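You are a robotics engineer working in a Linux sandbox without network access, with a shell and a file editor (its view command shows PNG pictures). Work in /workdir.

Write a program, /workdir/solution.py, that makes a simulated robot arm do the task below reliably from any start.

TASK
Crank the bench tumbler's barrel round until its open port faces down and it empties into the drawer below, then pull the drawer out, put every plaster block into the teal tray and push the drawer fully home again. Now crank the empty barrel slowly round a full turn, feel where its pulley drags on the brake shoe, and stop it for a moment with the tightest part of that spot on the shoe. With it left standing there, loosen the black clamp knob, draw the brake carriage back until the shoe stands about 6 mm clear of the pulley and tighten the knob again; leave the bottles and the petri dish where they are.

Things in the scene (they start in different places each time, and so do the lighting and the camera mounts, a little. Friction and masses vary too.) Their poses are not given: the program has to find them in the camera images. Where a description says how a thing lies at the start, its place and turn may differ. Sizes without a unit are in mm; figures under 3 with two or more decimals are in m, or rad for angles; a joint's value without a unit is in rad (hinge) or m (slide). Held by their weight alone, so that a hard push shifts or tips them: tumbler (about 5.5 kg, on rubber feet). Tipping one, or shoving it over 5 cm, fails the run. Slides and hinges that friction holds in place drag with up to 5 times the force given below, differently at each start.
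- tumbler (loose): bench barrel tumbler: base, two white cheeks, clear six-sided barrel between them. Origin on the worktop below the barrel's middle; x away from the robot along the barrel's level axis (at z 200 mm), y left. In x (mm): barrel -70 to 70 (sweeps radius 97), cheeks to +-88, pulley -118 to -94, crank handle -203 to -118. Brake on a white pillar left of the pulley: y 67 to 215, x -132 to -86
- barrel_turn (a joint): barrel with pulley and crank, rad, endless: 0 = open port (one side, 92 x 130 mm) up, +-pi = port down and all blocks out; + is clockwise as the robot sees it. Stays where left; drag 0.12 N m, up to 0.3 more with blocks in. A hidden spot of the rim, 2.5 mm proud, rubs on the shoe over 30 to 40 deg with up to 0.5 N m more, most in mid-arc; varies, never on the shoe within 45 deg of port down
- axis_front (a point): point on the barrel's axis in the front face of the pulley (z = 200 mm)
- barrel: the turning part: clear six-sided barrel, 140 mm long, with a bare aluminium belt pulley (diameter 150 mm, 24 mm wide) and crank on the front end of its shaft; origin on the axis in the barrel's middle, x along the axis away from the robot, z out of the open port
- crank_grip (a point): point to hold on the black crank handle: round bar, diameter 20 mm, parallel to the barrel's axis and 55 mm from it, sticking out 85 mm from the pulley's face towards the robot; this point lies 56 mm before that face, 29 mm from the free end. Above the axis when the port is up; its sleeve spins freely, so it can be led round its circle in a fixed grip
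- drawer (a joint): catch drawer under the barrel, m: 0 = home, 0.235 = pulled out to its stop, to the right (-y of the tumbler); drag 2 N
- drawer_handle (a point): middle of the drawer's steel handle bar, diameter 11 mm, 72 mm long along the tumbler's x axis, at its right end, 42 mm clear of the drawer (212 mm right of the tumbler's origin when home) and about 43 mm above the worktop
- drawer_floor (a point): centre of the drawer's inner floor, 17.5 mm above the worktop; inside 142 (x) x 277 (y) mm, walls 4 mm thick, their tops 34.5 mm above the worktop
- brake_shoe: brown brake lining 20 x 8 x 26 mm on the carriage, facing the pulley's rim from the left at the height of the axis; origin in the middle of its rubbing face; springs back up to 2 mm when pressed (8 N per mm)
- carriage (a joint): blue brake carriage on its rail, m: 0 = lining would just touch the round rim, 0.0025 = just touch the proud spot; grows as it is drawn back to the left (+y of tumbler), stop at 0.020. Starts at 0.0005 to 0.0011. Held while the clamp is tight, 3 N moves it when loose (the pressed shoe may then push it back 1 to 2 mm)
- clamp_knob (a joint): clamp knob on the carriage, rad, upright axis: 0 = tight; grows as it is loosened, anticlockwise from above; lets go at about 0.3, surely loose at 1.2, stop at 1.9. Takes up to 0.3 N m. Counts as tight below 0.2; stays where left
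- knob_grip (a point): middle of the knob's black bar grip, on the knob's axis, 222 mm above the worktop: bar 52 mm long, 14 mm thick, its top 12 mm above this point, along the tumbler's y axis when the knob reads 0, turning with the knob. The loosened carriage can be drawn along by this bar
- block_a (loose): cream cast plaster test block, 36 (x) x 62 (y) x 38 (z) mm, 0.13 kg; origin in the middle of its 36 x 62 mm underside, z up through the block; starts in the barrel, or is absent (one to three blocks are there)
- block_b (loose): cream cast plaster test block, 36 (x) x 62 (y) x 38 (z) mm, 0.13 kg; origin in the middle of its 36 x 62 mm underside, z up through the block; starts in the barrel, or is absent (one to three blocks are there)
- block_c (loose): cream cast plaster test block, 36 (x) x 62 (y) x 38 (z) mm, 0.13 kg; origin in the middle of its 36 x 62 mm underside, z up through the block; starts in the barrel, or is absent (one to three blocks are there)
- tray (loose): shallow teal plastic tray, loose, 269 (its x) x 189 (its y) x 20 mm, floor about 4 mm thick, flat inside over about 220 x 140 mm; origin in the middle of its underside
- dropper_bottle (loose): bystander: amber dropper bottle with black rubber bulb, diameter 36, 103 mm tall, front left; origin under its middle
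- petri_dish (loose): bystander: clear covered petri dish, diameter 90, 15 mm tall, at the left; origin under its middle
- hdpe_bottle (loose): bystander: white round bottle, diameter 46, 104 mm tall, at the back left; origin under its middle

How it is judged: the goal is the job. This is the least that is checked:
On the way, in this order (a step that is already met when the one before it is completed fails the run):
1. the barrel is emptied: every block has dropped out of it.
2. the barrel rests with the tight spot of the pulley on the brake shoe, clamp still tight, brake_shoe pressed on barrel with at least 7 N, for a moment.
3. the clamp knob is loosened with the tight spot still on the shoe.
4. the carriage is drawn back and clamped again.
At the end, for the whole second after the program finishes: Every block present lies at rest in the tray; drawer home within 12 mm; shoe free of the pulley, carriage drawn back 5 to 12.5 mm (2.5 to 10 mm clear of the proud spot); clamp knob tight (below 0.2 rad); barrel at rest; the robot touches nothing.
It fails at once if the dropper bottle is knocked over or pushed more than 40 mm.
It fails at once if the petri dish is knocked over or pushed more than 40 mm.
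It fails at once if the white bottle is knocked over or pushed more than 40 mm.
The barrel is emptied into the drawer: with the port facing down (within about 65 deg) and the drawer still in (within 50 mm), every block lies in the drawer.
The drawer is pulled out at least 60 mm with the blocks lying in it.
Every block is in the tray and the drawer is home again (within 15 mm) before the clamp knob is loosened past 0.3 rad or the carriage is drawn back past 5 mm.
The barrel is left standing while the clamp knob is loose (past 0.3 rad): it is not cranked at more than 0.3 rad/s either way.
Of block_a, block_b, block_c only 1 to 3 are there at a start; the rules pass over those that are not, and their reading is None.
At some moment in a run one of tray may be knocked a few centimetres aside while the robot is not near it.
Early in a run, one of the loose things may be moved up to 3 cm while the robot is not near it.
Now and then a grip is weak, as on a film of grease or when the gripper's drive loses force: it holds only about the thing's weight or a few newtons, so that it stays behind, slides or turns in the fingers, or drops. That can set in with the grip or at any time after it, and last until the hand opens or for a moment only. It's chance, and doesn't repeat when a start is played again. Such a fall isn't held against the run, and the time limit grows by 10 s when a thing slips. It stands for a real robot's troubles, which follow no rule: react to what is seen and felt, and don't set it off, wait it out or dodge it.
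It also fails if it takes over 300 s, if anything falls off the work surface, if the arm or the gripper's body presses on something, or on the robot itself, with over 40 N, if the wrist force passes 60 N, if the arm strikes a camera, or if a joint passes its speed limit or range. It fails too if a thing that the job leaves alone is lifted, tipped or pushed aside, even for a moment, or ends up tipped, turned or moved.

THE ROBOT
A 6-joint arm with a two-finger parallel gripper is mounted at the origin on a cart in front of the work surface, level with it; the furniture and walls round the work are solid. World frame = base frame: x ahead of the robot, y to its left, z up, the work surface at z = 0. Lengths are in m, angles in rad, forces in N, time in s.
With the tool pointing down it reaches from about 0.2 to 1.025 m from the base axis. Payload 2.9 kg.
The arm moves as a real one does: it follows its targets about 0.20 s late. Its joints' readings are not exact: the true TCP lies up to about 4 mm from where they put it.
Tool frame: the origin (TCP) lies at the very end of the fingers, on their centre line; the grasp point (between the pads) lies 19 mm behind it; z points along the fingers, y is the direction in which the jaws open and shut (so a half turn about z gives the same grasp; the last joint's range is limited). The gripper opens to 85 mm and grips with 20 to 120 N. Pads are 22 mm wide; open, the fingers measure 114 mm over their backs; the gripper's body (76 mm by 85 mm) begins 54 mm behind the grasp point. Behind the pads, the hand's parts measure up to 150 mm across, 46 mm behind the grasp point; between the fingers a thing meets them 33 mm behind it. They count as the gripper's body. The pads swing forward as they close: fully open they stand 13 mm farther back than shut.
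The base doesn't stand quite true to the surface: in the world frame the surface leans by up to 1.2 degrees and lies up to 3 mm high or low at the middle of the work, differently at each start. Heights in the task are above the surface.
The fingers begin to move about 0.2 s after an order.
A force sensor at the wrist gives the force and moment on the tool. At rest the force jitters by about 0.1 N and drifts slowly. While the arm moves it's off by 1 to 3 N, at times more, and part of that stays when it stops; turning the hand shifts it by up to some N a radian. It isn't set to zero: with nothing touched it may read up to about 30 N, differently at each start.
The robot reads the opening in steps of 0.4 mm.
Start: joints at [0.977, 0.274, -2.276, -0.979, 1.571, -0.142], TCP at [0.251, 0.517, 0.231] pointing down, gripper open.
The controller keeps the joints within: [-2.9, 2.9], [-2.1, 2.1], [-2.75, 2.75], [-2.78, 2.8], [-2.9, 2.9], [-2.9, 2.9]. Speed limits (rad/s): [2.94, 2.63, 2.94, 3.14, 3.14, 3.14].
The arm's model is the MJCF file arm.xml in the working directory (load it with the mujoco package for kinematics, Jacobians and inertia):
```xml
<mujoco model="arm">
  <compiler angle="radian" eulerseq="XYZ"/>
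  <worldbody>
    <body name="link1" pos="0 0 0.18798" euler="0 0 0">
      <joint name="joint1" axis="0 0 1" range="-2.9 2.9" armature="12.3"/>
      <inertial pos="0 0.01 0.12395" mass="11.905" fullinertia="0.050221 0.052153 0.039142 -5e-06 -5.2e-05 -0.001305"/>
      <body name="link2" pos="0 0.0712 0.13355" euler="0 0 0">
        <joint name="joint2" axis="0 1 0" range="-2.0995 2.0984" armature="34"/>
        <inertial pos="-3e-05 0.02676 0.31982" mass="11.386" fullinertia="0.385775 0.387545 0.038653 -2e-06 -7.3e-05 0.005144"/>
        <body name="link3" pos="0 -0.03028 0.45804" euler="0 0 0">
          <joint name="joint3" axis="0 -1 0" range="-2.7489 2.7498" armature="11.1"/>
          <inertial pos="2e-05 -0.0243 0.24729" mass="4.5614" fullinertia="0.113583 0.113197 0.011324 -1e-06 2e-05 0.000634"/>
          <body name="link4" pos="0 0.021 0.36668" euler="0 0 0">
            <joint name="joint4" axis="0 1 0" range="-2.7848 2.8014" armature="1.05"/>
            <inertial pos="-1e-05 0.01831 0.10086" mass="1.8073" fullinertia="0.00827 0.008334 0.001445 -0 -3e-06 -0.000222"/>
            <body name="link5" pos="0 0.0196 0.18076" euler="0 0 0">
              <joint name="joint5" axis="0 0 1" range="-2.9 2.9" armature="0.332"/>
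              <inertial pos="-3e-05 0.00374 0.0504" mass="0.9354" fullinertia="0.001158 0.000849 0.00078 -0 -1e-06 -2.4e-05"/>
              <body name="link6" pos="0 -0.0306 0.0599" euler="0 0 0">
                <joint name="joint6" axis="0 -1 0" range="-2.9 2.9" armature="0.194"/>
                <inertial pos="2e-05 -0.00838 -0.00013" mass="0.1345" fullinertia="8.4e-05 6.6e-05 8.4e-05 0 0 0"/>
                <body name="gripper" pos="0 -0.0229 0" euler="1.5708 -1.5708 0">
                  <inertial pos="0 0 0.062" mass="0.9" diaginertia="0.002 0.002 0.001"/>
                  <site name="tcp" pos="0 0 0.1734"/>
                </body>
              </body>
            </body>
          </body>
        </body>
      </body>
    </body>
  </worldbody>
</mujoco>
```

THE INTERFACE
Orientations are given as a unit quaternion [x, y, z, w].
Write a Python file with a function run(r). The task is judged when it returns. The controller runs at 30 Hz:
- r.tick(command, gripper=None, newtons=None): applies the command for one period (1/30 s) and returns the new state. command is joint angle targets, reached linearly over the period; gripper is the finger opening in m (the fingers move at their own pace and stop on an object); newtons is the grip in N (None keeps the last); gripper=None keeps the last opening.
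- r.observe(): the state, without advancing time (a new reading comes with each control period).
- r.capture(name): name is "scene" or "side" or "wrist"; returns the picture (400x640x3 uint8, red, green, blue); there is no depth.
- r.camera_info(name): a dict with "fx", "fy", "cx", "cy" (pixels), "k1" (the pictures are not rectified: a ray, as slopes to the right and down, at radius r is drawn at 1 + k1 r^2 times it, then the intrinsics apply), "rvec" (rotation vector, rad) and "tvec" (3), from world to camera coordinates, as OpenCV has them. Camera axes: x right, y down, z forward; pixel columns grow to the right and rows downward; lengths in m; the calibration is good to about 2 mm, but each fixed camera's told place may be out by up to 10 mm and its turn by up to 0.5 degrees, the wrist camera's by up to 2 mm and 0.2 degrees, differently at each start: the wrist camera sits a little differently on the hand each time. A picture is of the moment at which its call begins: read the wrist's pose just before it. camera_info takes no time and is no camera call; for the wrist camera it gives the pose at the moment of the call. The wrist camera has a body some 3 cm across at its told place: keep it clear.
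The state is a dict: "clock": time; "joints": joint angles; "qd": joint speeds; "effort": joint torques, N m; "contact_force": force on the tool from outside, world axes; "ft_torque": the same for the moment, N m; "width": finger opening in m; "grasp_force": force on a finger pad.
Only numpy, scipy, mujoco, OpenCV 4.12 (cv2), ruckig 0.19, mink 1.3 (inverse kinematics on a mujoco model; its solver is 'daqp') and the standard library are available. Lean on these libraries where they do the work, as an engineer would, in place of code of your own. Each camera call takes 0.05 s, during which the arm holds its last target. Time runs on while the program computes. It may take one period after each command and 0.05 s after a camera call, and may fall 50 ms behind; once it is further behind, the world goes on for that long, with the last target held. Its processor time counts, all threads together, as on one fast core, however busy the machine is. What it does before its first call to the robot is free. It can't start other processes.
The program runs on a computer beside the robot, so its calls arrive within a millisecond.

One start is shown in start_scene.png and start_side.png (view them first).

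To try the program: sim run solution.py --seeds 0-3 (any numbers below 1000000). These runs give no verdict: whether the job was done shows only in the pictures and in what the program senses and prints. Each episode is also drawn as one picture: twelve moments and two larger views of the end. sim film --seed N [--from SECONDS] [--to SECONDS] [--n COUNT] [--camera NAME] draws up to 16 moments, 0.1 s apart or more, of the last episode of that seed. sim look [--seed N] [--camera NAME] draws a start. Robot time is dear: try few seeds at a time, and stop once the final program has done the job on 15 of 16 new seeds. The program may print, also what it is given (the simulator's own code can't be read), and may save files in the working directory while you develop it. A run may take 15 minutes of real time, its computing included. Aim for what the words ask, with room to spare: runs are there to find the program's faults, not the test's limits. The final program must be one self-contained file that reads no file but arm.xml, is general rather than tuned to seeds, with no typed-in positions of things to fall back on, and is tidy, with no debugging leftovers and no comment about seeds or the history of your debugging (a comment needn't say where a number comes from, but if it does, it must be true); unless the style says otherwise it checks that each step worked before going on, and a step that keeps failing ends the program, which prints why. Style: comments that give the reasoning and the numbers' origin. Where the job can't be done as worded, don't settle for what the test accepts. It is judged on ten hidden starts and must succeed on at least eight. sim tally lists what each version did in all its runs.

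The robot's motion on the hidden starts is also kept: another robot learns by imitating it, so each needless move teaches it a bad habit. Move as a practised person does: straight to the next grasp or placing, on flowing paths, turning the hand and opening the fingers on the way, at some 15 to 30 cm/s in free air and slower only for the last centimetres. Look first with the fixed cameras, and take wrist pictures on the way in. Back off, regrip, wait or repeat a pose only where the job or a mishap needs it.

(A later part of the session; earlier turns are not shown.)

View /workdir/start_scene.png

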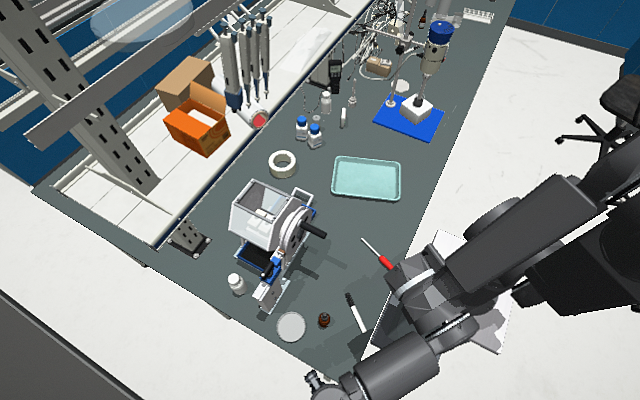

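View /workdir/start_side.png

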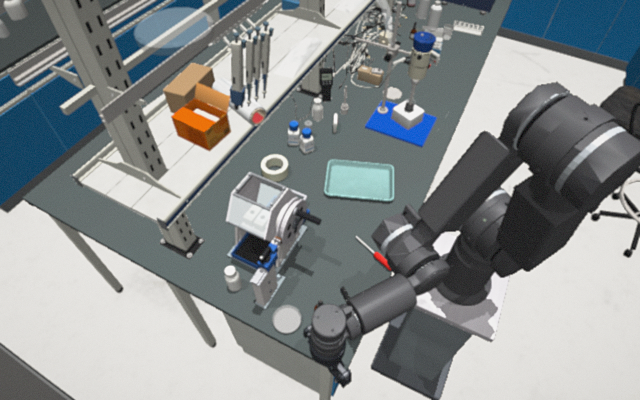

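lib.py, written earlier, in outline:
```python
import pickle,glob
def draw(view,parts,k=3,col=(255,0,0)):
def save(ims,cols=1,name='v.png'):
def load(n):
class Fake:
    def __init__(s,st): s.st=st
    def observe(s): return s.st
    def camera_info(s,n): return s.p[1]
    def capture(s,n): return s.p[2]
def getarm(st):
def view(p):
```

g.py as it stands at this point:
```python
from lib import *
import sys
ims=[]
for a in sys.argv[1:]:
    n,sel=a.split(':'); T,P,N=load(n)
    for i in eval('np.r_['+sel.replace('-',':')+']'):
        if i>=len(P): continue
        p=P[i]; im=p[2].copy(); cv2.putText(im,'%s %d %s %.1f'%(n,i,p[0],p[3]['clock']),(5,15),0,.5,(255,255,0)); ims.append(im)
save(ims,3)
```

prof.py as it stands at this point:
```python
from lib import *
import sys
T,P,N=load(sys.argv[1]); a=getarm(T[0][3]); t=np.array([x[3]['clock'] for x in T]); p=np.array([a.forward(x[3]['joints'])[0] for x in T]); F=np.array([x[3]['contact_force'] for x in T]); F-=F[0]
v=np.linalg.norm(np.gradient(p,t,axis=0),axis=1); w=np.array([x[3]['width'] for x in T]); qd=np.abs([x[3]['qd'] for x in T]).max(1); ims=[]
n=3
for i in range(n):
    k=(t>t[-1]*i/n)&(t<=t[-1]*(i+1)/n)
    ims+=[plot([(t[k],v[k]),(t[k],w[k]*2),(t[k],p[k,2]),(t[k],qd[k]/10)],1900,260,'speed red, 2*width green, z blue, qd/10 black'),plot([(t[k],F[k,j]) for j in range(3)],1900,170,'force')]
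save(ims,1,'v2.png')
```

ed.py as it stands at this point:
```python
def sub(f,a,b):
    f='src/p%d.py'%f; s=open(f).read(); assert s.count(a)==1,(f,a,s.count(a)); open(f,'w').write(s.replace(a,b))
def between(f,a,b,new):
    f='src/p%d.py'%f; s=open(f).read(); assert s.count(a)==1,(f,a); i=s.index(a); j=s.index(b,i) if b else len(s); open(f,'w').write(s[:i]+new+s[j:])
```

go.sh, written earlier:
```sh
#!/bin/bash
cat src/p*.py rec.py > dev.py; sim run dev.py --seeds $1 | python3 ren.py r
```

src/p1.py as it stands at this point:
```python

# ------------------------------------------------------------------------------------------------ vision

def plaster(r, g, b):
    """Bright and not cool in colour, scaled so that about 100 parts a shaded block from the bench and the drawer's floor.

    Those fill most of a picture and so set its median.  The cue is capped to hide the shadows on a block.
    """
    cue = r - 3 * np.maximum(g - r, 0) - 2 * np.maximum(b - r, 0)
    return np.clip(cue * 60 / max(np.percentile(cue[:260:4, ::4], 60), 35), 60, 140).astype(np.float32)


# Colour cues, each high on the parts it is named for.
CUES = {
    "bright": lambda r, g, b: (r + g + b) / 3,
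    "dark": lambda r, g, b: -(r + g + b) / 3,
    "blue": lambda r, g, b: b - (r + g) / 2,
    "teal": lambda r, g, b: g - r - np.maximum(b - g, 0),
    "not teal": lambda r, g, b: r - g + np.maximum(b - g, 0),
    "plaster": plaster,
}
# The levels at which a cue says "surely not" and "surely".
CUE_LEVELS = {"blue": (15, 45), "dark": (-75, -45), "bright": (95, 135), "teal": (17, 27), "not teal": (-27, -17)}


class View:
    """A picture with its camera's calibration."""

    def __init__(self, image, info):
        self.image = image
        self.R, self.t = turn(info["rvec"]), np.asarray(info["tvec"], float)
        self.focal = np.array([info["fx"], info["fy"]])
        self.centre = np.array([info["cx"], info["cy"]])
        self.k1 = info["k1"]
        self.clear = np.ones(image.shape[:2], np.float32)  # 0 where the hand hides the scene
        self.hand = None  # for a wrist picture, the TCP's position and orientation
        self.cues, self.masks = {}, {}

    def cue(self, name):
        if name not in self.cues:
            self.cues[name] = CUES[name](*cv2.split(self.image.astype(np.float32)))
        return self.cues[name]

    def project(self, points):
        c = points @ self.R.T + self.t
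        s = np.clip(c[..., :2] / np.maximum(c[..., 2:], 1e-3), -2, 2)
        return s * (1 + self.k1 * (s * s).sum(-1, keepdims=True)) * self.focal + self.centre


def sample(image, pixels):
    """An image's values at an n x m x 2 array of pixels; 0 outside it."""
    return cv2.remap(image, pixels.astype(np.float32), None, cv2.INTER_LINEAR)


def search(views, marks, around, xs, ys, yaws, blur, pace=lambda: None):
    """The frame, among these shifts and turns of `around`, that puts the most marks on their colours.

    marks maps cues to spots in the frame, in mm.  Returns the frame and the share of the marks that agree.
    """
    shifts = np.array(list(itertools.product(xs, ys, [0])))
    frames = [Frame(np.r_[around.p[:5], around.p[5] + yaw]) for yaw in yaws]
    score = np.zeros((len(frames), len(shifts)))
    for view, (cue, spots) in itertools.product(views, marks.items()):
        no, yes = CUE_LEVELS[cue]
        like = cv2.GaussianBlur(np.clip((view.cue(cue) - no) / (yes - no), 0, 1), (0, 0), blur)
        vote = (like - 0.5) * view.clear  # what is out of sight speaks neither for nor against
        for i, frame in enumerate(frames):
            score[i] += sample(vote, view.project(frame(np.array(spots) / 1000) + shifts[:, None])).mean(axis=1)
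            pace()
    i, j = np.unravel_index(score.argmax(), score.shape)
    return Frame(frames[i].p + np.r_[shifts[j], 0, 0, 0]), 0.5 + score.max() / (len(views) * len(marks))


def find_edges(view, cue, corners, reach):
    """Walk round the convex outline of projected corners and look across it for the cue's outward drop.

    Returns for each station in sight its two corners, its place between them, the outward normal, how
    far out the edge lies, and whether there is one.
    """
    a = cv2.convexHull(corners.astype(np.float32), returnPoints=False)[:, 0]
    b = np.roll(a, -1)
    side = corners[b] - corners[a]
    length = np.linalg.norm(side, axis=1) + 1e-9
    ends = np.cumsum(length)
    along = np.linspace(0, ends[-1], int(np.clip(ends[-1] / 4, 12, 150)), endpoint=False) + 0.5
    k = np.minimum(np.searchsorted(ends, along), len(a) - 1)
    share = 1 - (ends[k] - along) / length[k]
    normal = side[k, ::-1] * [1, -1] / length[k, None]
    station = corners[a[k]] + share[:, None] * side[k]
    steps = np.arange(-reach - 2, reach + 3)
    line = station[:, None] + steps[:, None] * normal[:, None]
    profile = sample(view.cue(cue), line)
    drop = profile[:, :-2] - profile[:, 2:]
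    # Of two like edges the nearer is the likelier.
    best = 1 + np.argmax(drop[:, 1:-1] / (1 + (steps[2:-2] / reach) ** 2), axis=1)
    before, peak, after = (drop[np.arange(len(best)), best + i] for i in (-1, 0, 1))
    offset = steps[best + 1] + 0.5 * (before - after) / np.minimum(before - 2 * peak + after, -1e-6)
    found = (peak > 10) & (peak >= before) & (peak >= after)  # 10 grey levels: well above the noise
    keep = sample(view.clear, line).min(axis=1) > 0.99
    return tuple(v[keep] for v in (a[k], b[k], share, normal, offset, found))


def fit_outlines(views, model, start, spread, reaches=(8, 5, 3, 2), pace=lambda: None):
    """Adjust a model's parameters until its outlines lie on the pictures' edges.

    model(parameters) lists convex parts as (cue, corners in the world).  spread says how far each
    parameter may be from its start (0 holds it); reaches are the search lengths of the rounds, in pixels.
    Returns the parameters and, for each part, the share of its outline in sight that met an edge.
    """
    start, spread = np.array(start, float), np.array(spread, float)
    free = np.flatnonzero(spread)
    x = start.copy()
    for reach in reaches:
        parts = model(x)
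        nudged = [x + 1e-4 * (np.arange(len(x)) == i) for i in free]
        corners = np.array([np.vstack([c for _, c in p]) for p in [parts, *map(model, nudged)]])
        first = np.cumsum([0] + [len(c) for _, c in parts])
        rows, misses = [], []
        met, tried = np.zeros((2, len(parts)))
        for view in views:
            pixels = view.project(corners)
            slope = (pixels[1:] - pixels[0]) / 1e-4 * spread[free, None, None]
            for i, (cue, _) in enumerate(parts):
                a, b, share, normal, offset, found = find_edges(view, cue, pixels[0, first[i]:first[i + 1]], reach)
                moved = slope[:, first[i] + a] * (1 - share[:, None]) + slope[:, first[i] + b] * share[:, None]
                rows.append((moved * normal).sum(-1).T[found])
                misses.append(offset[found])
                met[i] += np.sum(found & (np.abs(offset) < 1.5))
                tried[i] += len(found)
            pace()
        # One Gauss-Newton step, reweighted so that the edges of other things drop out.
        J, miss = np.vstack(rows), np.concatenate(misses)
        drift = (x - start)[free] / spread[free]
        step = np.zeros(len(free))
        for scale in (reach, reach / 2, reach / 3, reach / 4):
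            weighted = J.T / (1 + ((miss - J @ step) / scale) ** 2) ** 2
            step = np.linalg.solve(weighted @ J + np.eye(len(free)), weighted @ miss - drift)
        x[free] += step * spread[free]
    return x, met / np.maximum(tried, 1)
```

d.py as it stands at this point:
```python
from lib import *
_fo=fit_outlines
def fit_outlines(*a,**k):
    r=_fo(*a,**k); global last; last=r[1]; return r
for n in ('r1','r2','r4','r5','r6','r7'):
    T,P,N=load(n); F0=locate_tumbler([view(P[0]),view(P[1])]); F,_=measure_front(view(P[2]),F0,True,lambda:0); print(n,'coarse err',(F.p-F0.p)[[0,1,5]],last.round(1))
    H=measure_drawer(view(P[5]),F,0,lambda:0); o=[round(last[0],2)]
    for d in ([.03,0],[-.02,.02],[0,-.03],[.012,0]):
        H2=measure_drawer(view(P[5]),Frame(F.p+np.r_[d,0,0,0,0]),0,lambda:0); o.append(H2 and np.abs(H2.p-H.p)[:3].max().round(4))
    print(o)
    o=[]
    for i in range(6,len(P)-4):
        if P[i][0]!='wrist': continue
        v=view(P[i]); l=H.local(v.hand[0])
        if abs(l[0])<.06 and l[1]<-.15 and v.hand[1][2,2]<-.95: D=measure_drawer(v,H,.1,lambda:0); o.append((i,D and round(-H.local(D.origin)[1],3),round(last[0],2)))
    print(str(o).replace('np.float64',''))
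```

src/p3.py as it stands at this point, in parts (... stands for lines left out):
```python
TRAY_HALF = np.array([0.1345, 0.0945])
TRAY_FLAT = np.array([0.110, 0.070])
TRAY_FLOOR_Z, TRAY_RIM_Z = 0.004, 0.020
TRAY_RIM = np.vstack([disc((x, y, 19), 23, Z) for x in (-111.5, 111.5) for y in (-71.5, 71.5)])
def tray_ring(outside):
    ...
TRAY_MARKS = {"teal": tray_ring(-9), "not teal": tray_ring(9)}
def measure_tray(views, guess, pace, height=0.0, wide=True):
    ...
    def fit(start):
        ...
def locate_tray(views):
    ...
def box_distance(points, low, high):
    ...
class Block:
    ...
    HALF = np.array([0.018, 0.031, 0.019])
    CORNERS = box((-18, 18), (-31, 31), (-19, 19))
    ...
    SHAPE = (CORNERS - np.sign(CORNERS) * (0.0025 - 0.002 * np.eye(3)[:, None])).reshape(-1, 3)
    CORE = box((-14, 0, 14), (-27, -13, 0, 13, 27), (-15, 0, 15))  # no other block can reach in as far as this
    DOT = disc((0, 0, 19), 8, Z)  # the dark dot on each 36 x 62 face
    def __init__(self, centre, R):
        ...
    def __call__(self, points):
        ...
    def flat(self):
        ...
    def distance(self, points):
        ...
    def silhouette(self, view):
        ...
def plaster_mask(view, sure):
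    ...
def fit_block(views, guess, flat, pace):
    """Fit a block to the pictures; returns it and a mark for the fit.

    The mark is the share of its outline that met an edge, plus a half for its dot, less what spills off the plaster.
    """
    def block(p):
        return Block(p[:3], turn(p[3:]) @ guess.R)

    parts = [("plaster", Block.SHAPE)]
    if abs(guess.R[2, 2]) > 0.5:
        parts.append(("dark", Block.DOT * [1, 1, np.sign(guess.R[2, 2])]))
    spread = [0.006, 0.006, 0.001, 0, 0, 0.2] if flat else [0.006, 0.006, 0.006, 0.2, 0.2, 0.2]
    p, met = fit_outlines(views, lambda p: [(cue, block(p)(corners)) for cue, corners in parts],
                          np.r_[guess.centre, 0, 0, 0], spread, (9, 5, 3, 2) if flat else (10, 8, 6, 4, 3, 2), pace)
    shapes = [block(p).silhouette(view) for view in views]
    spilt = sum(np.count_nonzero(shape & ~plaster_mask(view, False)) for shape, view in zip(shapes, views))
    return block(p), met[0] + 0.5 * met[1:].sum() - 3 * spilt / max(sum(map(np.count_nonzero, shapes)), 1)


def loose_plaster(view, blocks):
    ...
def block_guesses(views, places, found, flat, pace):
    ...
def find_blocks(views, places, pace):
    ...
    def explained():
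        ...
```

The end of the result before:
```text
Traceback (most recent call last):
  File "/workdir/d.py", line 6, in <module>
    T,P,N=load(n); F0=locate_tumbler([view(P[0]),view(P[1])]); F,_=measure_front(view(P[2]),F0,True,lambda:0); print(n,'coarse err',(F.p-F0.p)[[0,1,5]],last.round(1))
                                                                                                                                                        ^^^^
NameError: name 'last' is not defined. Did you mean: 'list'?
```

```bash
cd /workdir && sed -i 's/^for n in/import lib; lib.fit_outlines=fit_outlines\nfor n in/' d.py && python3 d.py
```

```text
r1 coarse err [-0.0046 -0.0007  0.0112] [1.  1.  0.8 0.8 0.8 0.6 0.3 0.5 0.6 0.5 0.5 0.5]
[np.float64(0.88), np.float64(0.0), np.float64(0.0), np.float64(0.0), np.float64(0.0)]
[(8, (0.17), (0.94)), (9, (0.17), (0.83)), (14, (0.17), (0.87)), (15, (-0.0), (0.8))]
r2 coarse err [-0.0108 -0.0044 -0.0559] [1.  0.9 0.8 0.8 0.8 0.5 0.4 0.7 0.7 0.5 0.6 0.5]
[np.float64(0.91), np.float64(0.0), np.float64(0.0), np.float64(0.0), np.float64(0.0)]
[(8, (0.229), (0.95)), (9, (0.229), (0.73)), (14, (0.229), (0.93)), (15, (-0.0), (0.87))]
r4 coarse err [-0.0016  0.0031  0.0127] [1.  1.  0.8 0.8 0.8 0.6 0.4 0.2 0.8 0.5 0.7 0.5]
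[np.float64(0.88), np.float64(0.0), np.float64(0.0), np.float64(0.0), np.float64(0.0)]
[(6, (0.0), (0.83)), (7, (0.16), (0.96)), (8, (0.16), (0.9)), (11, (0.158), (0.89)), (12, (0.0), (0.88))]
r5 coarse err [-0.0082  0.0063  0.0093] [1.  1.  0.4 0.8 0.8 0.5 0.4 0.4 0.7 0.5 0.6 0.5]
[np.float64(0.91), np.float64(0.0), np.float64(0.0), np.float64(0.0), np.float64(0.0)]
[(6, (-0.0), (0.96)), (7, (0.152), (0.93)), (8, (0.152), (0.83)), (14, (0.152), (0.73)), (17, (0.152), (0.91)), (18, (-0.002), (0.87))]
r6 coarse err [-0.0142  0.001  -0.0115] [1.  1.  0.8 0.8 0.8 0.6 0.4 0.8 0.6 0.5 0.6 0.5]
[np.float64(0.86), np.float64(0.0001), np.float64(0.0001), np.float64(0.0001), np.float64(0.0001)]
[(6, (0.0), (0.87)), (7, (0.152), (0.91)), (8, (0.152), (0.79)), (9, (0.152), (0.74)), (12, (0.152), (0.94)), (13, (0.152), (0.99)), (14, (0.152), (0.99)), (17, (0.151), (0.87)), (18, (0.152), (0.88)), (19, (0.152), (0.9)), (20, (0.152), (0.92)), (21, (-0.001), (0.83))]
r7 coarse err [0.0031 0.0001 0.0018] [1.  1.  0.6 0.8 0.8 0.5 0.4 0.8 0.7 0.4 0.5 0.5]
[np.float64(0.79), np.float64(0.0), np.float64(0.0001), np.float64(0.0), np.float64(0.0)]
[(6, (-0.0), (0.79)), (7, (0.152), (0.99)), (8, (0.152), (0.85)), (16, (0.151), (0.76)), (17, (-0.001), (0.82))]
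```

```bash
cd /workdir && time ./go.sh 8,9,10,15
```

```text
seed 8: ran (70.55 s, 0.3 s of it while the program computed)
  peaks (forces smoothed over 0.04 s; joint_speed as a share of its limit): {'wrist_N': 27.97, 'joint_speed': 0.54}
  printed:
    11.7 barrel stands at 3.116, wanted 3.142
    19.9 2 block(s) in the drawer
    20.4 refit 1.05 [-0.0001  0.0002  0.0004]
    20.4 grip size 0.062 room 0.0090 head 0.06 [ 0.0416 -0.0485  0.0372] [0. 0. 1.]
    24.0 tray moved [-0.0001 -0.0017 -0.0011  0.      0.     -0.0026]
    24.0 held (array([-0.0016,  0.0003,  0.0029]), array([-0.0023, -0.0147,  0.0008]))
    25.9 placed 1.45 [-0.0599 -0.0115  0.0217] [-0.  0. -0.]
    26.6 refit 1.14 [ 0.0001 -0.0002  0.0012]
    26.6 grip size 0.062 room 0.0090 head 0.07 [-0.0406 -0.049   0.0374] [0. 0. 1.]
    30.0 tray moved [-0.0003 -0.0007 -0.0008  0.      0.     -0.0017]
    30.0 held (array([-0.0013,  0.0002,  0.0028]), array([-0.0068, -0.0134, -0.0012]))
    31.9 placed 1.42 [-0.0117  0.0125  0.0215] [-0.0002 -0.0001 -0.0003]
    37.1 the drawer is -0.2 mm from home
    57.8 the tight spot, at 23 deg, adds 9.2 N; 9.5 N on stopping
    59.5 barrel stands at 6.687, wanted 6.650
    62.3 the carriage is at 0.8 mm, the knob at 0.00 rad
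    69.2 the carriage is at 7.5 mm, the knob at -0.01 rad
    69.2 done
seed 9: ran (62.96 s, 0.17 s of it while the program computed)
  peaks (forces smoothed over 0.04 s; joint_speed as a share of its limit): {'wrist_N': 23.8, 'joint_speed': 0.55}
  printed:
    11.4 barrel stands at 3.084, wanted 3.142
    19.9 1 block(s) in the drawer
    19.9 grip size 0.062 room 0.0090 head 0.06 [ 0.0007 -0.0486  0.0376] [0. 0. 1.]
    23.5 tray moved [ 0.002  -0.0141 -0.0001  0.      0.     -0.015 ]
    23.5 held (array([-0.0021,  0.0018,  0.0032]), array([-0.006 , -0.0234, -0.0012]))
    25.5 placed 1.36 [ 0.0473 -0.0238  0.0223] [ 0.0003  0.0008 -0.0006]
    31.6 the drawer is -1.4 mm from home
    50.3 the tight spot, at -98 deg, adds 8.0 N; 7.3 N on stopping
    51.8 barrel stands at 10.832, wanted 10.859
    54.7 the carriage is at 0.8 mm, the knob at 0.01 rad
    61.7 the carriage is at 8.0 mm, the knob at -0.01 rad
    61.7 done
seed 10: ran (76.84 s, 0.21 s of it while the program computed)
  peaks (forces smoothed over 0.04 s; joint_speed as a share of its limit): {'wrist_N': 28.81, 'joint_speed': 0.54}
  printed:
    11.5 barrel stands at 3.127, wanted 3.142
    19.8 3 block(s) in the drawer
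    20.4 refit 1.16 [-0.0006  0.0008  0.0003]
    20.4 grip size 0.062 room 0.0090 head -0.04 [ 0.0409 -0.047   0.0368] [0. 0. 1.]
    24.5 tray moved [-0.0006 -0.0011 -0.0018  0.      0.      0.    ]
    24.5 held (array([-0.0008, -0.0005,  0.0024]), array([ 0.0062, -0.0215, -0.0047]))
    26.4 placed 1.34 [-0.0363 -0.0115  0.0229] [-0.0004 -0.0005 -0.0004]
    27.5 refit 1.13 [-0.0002 -0.0006  0.0005]
    27.5 grip size 0.062 room 0.0090 head -0.04 [ 0.0001 -0.0485  0.037 ] [0. 0. 1.]
    31.0 tray moved [-0.0012  0.      0.0013  0.      0.      0.0016]
    31.0 held (array([-0.0004, -0.0002,  0.0024]), array([ 0.0009, -0.0249, -0.0011]))
    32.9 placed 1.33 [ 0.048  -0.0241  0.0227] [ 0.0001 -0.0002 -0.0002]
    33.6 refit 1.28 [-0.0009 -0.0011  0.001 ]
    33.6 grip size 0.062 room 0.0090 head -0.03 [-0.0402 -0.0493  0.0375] [0. 0. 1.]
    37.4 tray moved [ 0.0006 -0.     -0.0007  0.      0.      0.0015]
    37.4 held (array([-0.0007,  0.    ,  0.0029]), array([ 0.0027, -0.0232, -0.0015]))
    39.3 placed 1.39 [-0.06    0.0362  0.0228] [-0.     -0.     -0.0002]
    44.8 the drawer is -0.8 mm from home
    63.9 the tight spot, at 84 deg, adds 9.7 N; 8.7 N on stopping
    65.4 barrel stands at 7.722, wanted 7.702
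    68.6 the carriage is at 0.8 mm, the knob at 0.01 rad
    75.5 the carriage is at 9.2 mm, the knob at -0.01 rad
    75.5 done
seed 15: ran (93.92 s, 0.19 s of it while the program computed)
  peaks (forces smoothed over 0.04 s; joint_speed as a share of its limit): {'wrist_N': 23.49, 'joint_speed': 0.59}
  printed:
    15.4 barrel stands at 3.113, wanted 3.142
    25.3 3 block(s) in the drawer
    25.4 grip size 0.062 room 0.0085 head -0.06 [ 0.0015 -0.0482  0.041 ] [-0.0059  0.0018  1.    ]
    29.2 tray moved [-0.0001 -0.0038 -0.0021  0.      0.     -0.0025]
    29.2 held (array([-0.0016, -0.0011,  0.0075]), array([ 0.0136, -0.0062,  0.0007]))
    29.2 the block has shifted in the fingers
    31.1 placed 1.35 [ 0.0726 -0.0124  0.0264] [ 0.0006 -0.0004  0.0034]
    31.7 refit 0.72 [0.0014 0.0003 0.0002]
    31.7 grip size 0.062 room 0.0090 head -0.09 [-0.038  -0.0474  0.0375] [0. 0. 1.]
    35.7 the tray is not where it was
    39.3 tray moved [ 0.0012 -0.0013 -0.0006  0.      0.      0.003 ]
    39.3 held (array([-0.0026, -0.0001,  0.0041]), array([ 0.0098, -0.0167, -0.0206]))
    41.2 placed 1.14 [ 0.024  -0.0114  0.026 ] [0.     0.0005 0.003 ]
    42.2 refit 0.82 [0.0058 0.0021 0.0074]
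    42.2 grip size 0.062 room 0.0090 head -0.14 [ 0.046  -0.0467  0.0493] [0.1395 0.294  0.9456]
    44.1 missed a block
    47.6 survey [(array([ 0.0436, -0.0413,  0.0381]), array([0., 0., 1.]), np.False_), (array([-0.1582, -0.2235,  0.025 ]), array([-0.0013, -0.0002,  1.    ]), np.True_), (array([-0.2066, -0.2268,  0.0247]), array([-0.0162,  0.0087,  0.9998]), np.True_)]
    47.6 grip size 0.062 room 0.0090 head -0.06 [ 0.0436 -0.0413  0.0381] [0. 0. 1.]
    52.6 tray moved [ 0.0017 -0.004   0.0008  0.      0.     -0.0028]
    52.6 held (array([-0.0008, -0.0001,  0.0033]), array([ 0.0083, -0.0198, -0.0114]))
    54.5 placed 0.95 [-0.0258 -0.0219  0.0259] [-0.0019  0.0021  0.0029]
    59.7 the drawer is 0.9 mm from home
    80.0 the tight spot, at 81 deg, adds 8.1 N; 7.8 N on stopping
    82.3 barrel stands at 7.680, wanted 7.662
    85.6 the carriage is at 0.8 mm, the knob at 0.00 rad
    92.6 the carriage is at 7.7 mm, the knob at -0.01 rad
    92.6 done
seed 8 drawn, picture: /workdir/pics/film_37_8.png
seed 9 drawn, picture: /workdir/pics/film_37_9.png
seed 10 drawn, picture: /workdir/pics/film_37_10.png
seed 15 drawn, picture: /workdir/pics/film_37_15.png
4 run

real	4m37.861s
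user	0m0.099s
sys	0m0.038s
```

```bash
cd /workdir && python3 g.py r15:2-23; python3 prof.py r15
```

View /workdir/v.png

View /workdir/v2.png

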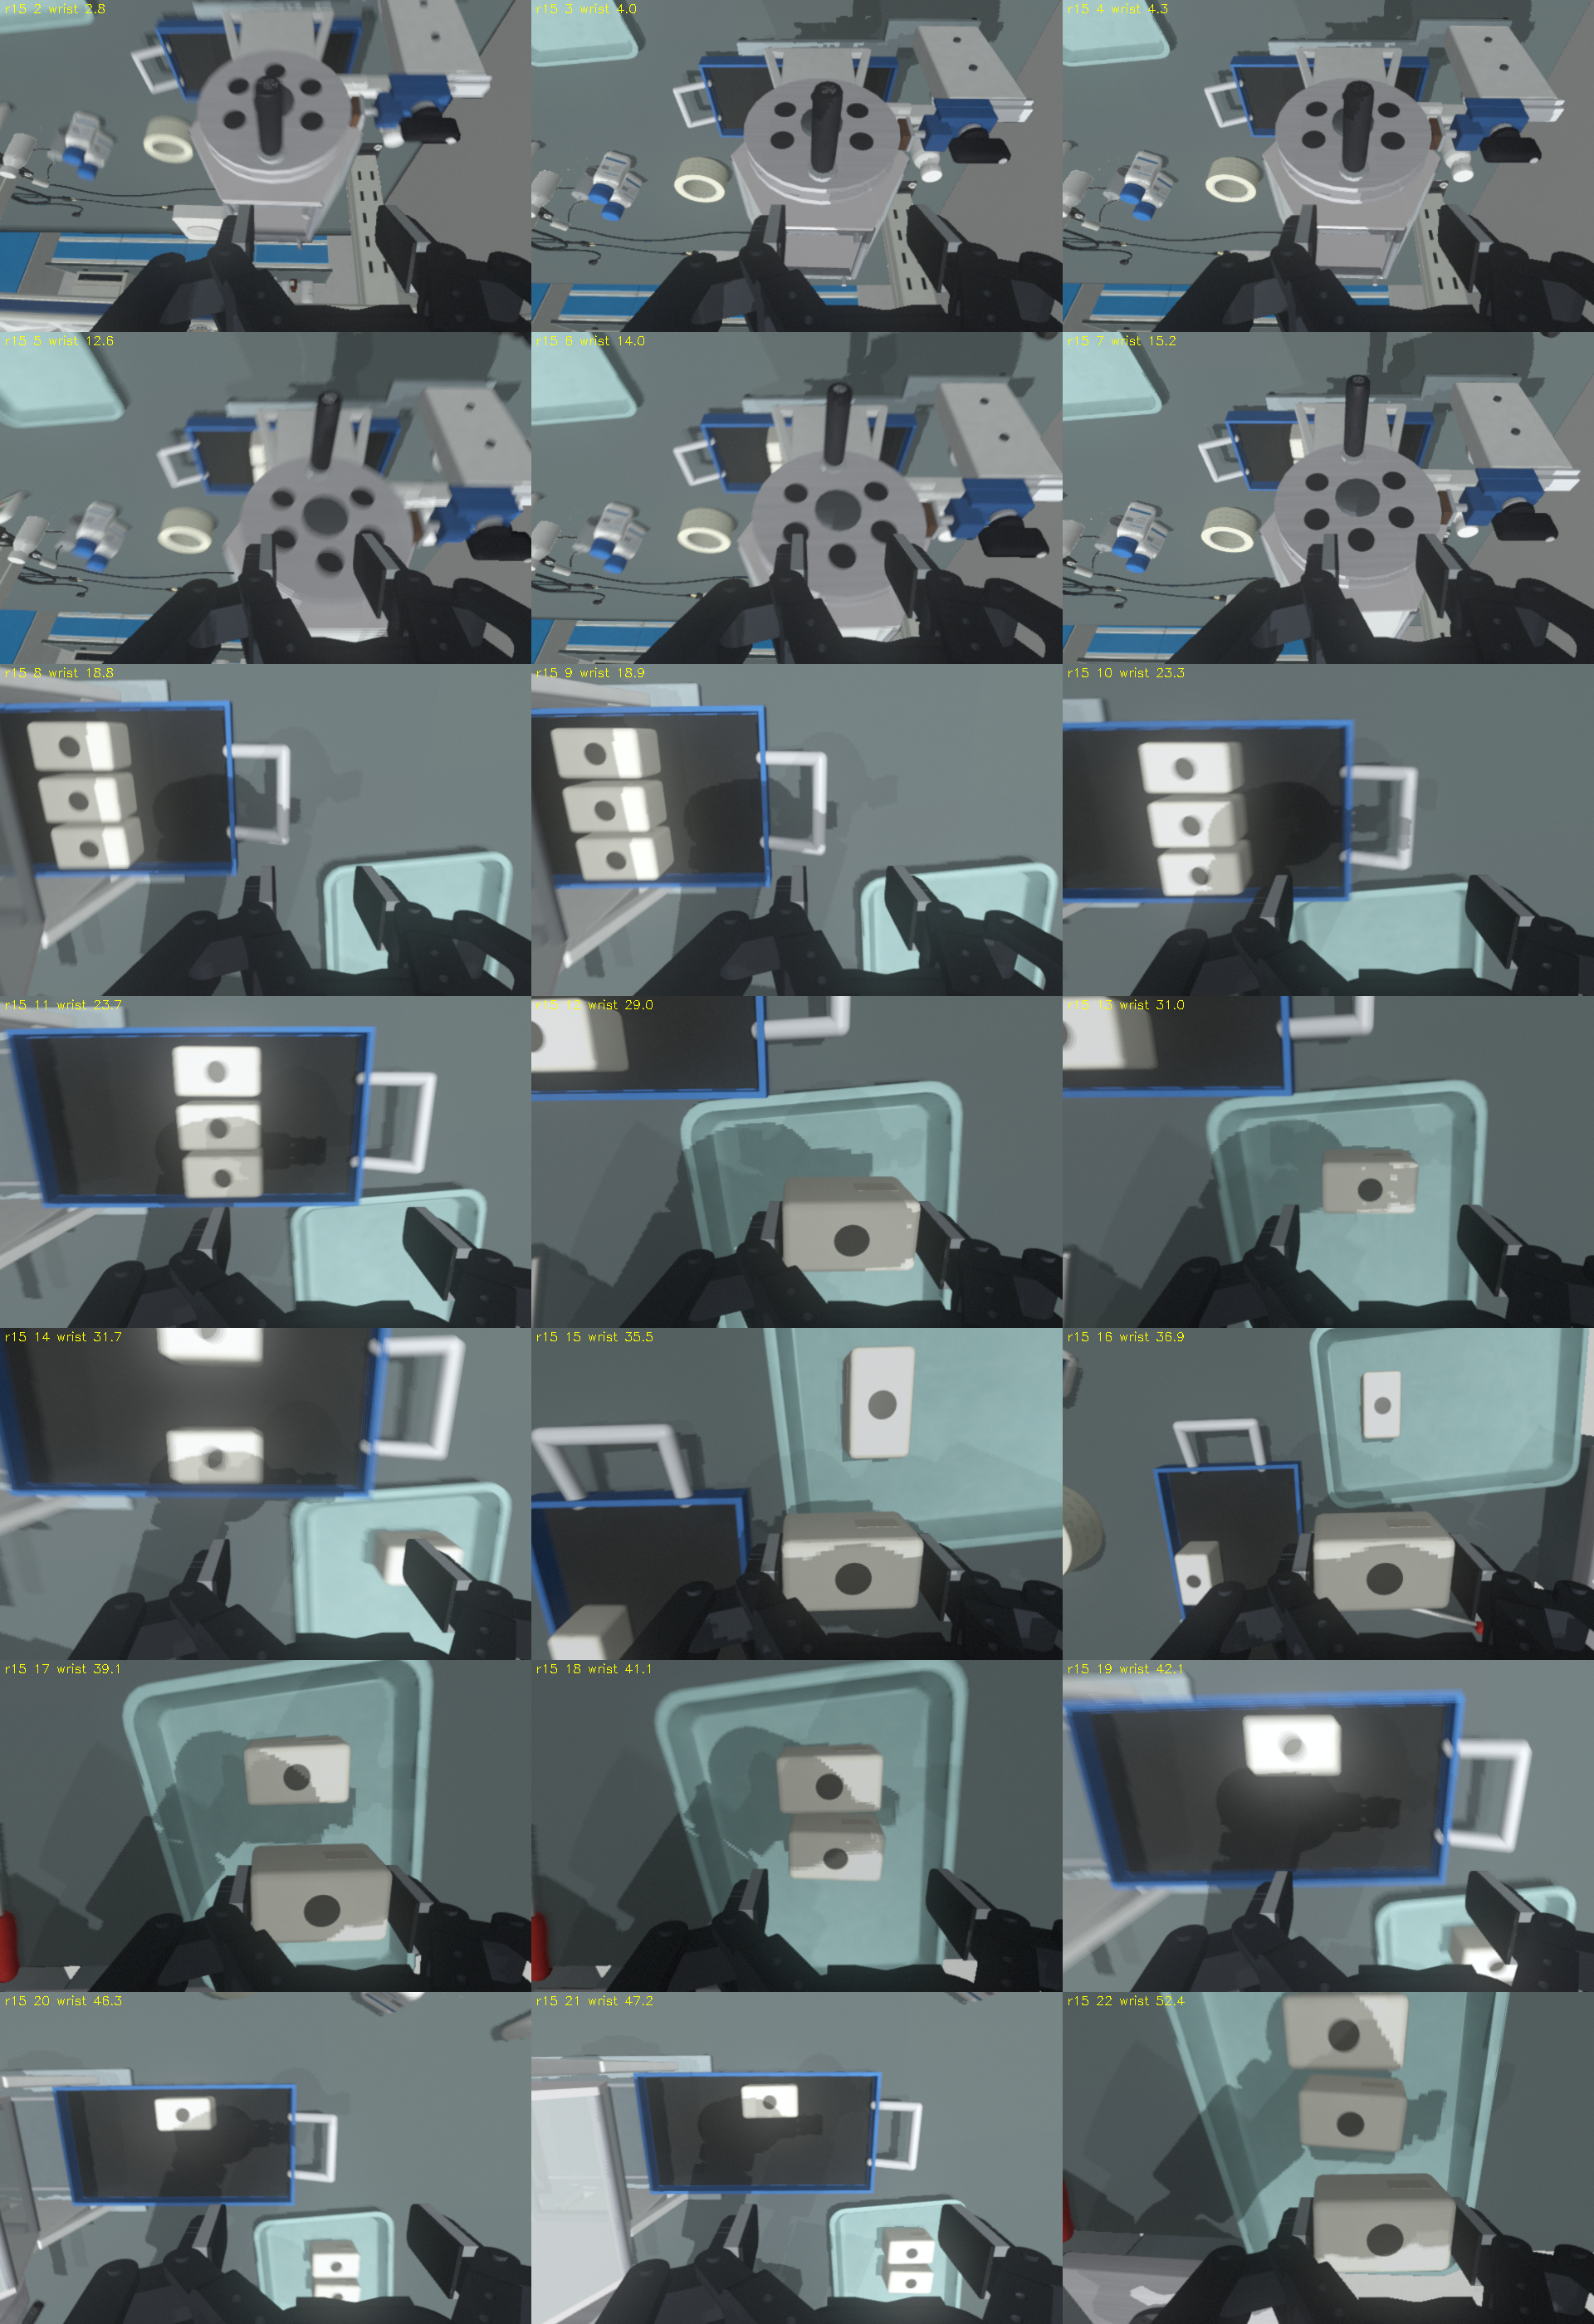

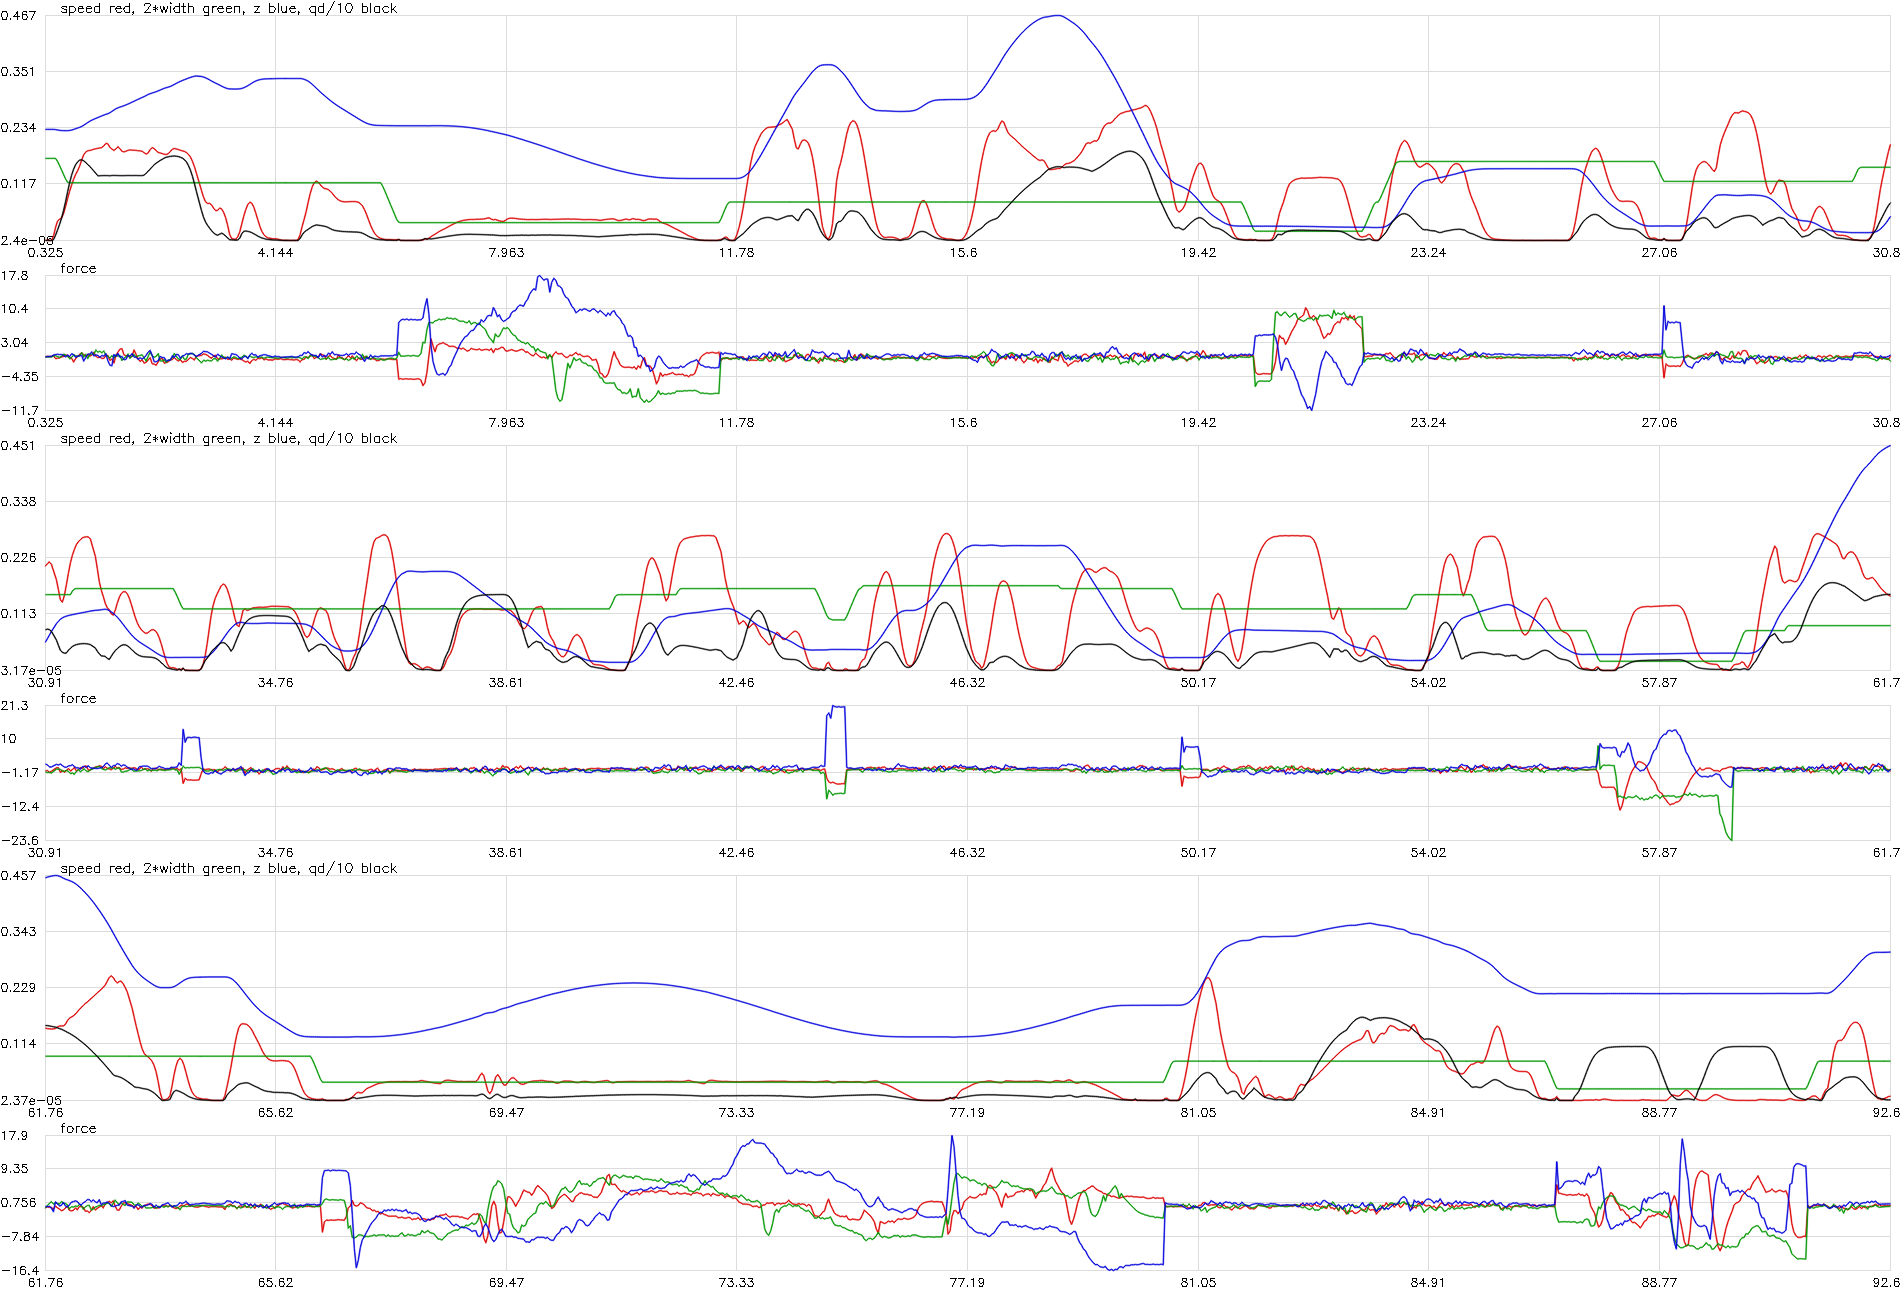

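```bash
cd /workdir && cp -r src src_old && python3 - <<'E'
from ed import *
between(1,'def find_edges(','    a = cv2.convexHull','''def find_edges(view, cue, corners, reach):
    """Walk round the convex outline of projected corners and look across it for the cue's outward drop.

    Returns for each station in sight its two corners, its place between them, the outward normal, how
    far out the edge lies, and how wide it is (0 if there is none).
    """
''')
between(1,'    steps = np.arange(-reach - 2','def fit_outlines(','''    steps = np.arange(-reach - 5, reach + 6)
    line = station[:, None] + steps[:, None] * normal[:, None]
    drop = -gaussian_filter1d(sample(view.cue(cue), line), 0.8, order=1)
    # Of two like edges the nearer is the likelier.
    best = np.argmax(drop * (np.abs(steps) <= reach) / (1 + (steps / reach) ** 2), axis=1)[:, None]
    # A picture taken on the move smears an edge over up to 10 pixels, so the middle of the whole slope is taken.
    rise = drop - np.take_along_axis(drop, best, 1) / 2
    stretch = np.cumsum(rise <= 0, axis=1)
    slope = (rise > 0) & (stretch == np.take_along_axis(stretch, best, 1))
    offset = (rise * slope) @ steps / np.maximum((rise * slope).sum(axis=1), 1e-6)
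    found = ((drop * slope).sum(axis=1) > 10) & (np.abs(offset) < reach + 1)  # 10 grey levels: well above the noise
    keep = sample(view.clear, line[:, 3:-3]).min(axis=1) > 0.99
    return tuple(v[keep] for v in (a[k], b[k], share, normal, offset, found * slope.sum(axis=1)))


''')
sub(1,'''                a, b, share, normal, offset, found = find_edges(view, cue, pixels[0, first[i]:first[i + 1]], reach)
''','''                a, b, share, normal, offset, width = find_edges(view, cue, pixels[0, first[i]:first[i + 1]], reach)
                found = width > 0
''')
sub(1,'(np.abs(offset) < 1.5))','(np.abs(offset) < 1 + 0.3 * width))')
sub(3,'[0.006, 0.006, 0.001, 0, 0, 0.2]','[0.006, 0.006, 0, 0, 0, 0.2]')
E
cat > d.py <<'E'
from lib import *
_fo=fit_outlines
def fo(*a,**k):
    r=_fo(*a,**k); global last; last=r; return r
import lib; lib.fit_outlines=fo
def vel(T,p):
    t=np.array([x[3]['clock'] for x in T]); a=getarm(0); s=p[3]; p0,R0=a.forward(s['joints']); p1,R1=a.forward(s['joints']+.001*s['qd']); return ((p1-p0)*1000).round(2),np.linalg.norm(cv2.Rodrigues(R1@R0.T)[0]*1000).round(2)
for n,idx in (('r15',(2,3,4,5,6,7,-6,-5,-4,-3)),('r5',(2,3,4,-4,-3)),('r8',(2,3,4,-4,-3)),('r9',(2,3,4,-4,-3)),('r10',(2,3,4,-4,-3))):
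    T,P,N=load(n); F0=locate_tumbler([view(P[0]),view(P[1])]); F,_=measure_front(view(P[3]),F0,True,lambda:0)
    for i in idx:
        r=measure_front(view(P[i]),F0 if 0<i<4 else F,0<i<4,lambda:0); print(n,i,r is not None,(last[0][:6]-F.p).round(4),last[0][6].round(3),last[1].round(1)[:6],*vel(T,P[i]))
E
python3 d.py
```

```text
r15 2 True [-0.0015  0.     -0.0014  0.0033  0.0015  0.0037] 0.022 [1.  1.  0.8 1.  1.  0.8] [ 0.06 -0.12  0.01] 1.04
r15 3 True [0. 0. 0. 0. 0. 0.] 0.021 [1.  1.  0.4 1.  1.  0.8] [-0. -0.  0.] 0.01
r15 4 True [ 0.      0.0001 -0.      0.     -0.      0.    ] 0.021 [1.  1.  0.2 1.  1.  0.8] [0. 0. 0.] 0.0
r15 5 True [-0.0002 -0.0028  0.0044  0.      0.     -0.0022] 3.117 [0.8 0.  0.8 1.  1.  0.8] [-0.03 -0.1   0.23] 0.45
r15 6 True [-0.0011  0.0007 -0.0006  0.     -0.     -0.0018] -3.173 [1.  1.  1.  1.  1.  0.9] [ 0.01  0.06 -0.07] 0.31
r15 7 True [-0.0006 -0.0003  0.0003  0.     -0.     -0.0014] -3.17 [1.  1.  1.  1.  1.  0.9] [-0. -0.  0.] 0.02
r15 -6 True [-0.0013  0.0008 -0.001   0.     -0.      0.0001] 3.119 [1.  1.  1.  1.  1.  0.8] [ 0.04  0.08 -0.2 ] 0.25
r15 -5 True [-0.0009 -0.0005  0.0004  0.0001 -0.     -0.0027] -3.171 [1.  1.  1.  0.  1.  0.9] [-0. -0.  0.] 0.02
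r15 -4 True [-0.0021 -0.0001  0.005   0.     -0.      0.0025] 1.4 [0.8 1.  1.  1.  1.  0.7] [-0.05  0.    0.24] 0.04
r15 -3 True [-0.     -0.0002  0.001   0.     -0.     -0.0006] 1.397 [0.9 1.  1.  1.  1.  0.8] [ 0.03 -0.01  0.03] 0.11
r5 2 True [ 0.0003  0.0002 -0.0003  0.0012 -0.0007  0.    ] -0.06 [1.  1.  0.5 1.  1.  0.7] [ 0.07 -0.14  0.  ] 0.85
r5 3 True [0. 0. 0. 0. 0. 0.] -0.06 [1.  1.  0.6 0.8 1.  0.8] [ 0.01 -0.04 -0.07] 0.3
r5 4 True [-0.0002 -0.0006  0.0004  0.     -0.     -0.0014] 3.109 [1.  1.  1.  1.  1.  0.9] [-0.03 -0.11  0.22] 0.48
r5 -4 True [-0.0003 -0.0004  0.0003  0.     -0.     -0.0012] 3.109 [1.  1.  1.  1.  1.  0.9] [ 0.03  0.08 -0.2 ] 0.29
r5 -3 True [-0.0003 -0.0003  0.0004  0.     -0.     -0.001 ] 0.438 [1.  0.5 1.  1.  1.  0.8] [-0.04 -0.    0.09] 0.1
r8 2 True [-0.0004  0.0003 -0.      0.0018  0.0009  0.0004] 0.068 [1.  1.  0.3 1.  1.  0.8] [ 0.06 -0.15  0.01] 0.81
r8 3 True [0. 0. 0. 0. 0. 0.] 0.072 [1.  1.  0.6 0.8 1.  0.8] [ 0.01 -0.04 -0.06] 0.3
r8 4 True [ 0.0006 -0.001   0.0012 -0.     -0.0001 -0.0012] 3.117 [1.  1.  1.  1.  1.  0.9] [-0.02 -0.11  0.23] 0.48
r8 -4 True [-0.      0.     -0.0003  0.     -0.0001 -0.0018] -3.164 [1.  1.  1.  1.  1.  0.9] [ 0.02  0.08 -0.2 ] 0.3
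r8 -3 True [ 0.0001 -0.0001  0.0005 -0.     -0.     -0.0006] 0.401 [1.  0.6 1.  1.  1.  0.8] [-0.04 -0.    0.09] 0.09
r9 2 True [-0.0005  0.0003 -0.0005  0.0014  0.0015 -0.0001] 0.043 [1.  1.  0.9 1.  1.  0.7] [ 0.08 -0.13  0.01] 0.97
r9 3 True [0. 0. 0. 0. 0. 0.] 0.046 [1.  1.  0.4 1.  1.  0.8] [ 0.02 -0.04 -0.06] 0.34
r9 4 True [ 0.0008 -0.0007  0.0011 -0.     -0.0001 -0.0008] 3.084 [1.  1.  1.  1.  1.  0.9] [-0.03 -0.11  0.22] 0.44
r9 -4 True [ 0.0002  0.0003 -0.0004  0.     -0.0001 -0.0015] 3.085 [1.  1.  1.  1.  1.  0.9] [ 0.02  0.08 -0.21] 0.27
r9 -3 True [-0.     -0.0003  0.001   0.     -0.     -0.0008] -1.734 [0.  1.  1.  1.  1.  0.9] [-0.04  0.    0.24] 0.03
r10 2 True [ 0.0003  0.0003 -0.0002  0.001   0.0003 -0.0003] 0.011 [1.  1.  0.8 1.  1.  0.8] [ 0.06 -0.15  0.02] 0.95
r10 3 True [0. 0. 0. 0. 0. 0.] 0.012 [1.  1.  0.6 1.  1.  0.8] [ 0.01 -0.03 -0.07] 0.28
r10 4 True [ 0.     -0.0003  0.0003  0.     -0.     -0.0014] -3.156 [1.  1.  1.  1.  1.  0.9] [-0.03 -0.11  0.23] 0.47
r10 -4 True [-0.0001 -0.0002  0.0002  0.     -0.     -0.001 ] -3.156 [1.  1.  1.  1.  1.  0.9] [ 0.03  0.08 -0.2 ] 0.29
r10 -3 True [-0.0003 -0.0001  0.0004  0.     -0.      0.0001] 1.439 [0.8 1.  1.  1.  1.  0.7] [-0.05 -0.    0.24] 0.03
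```

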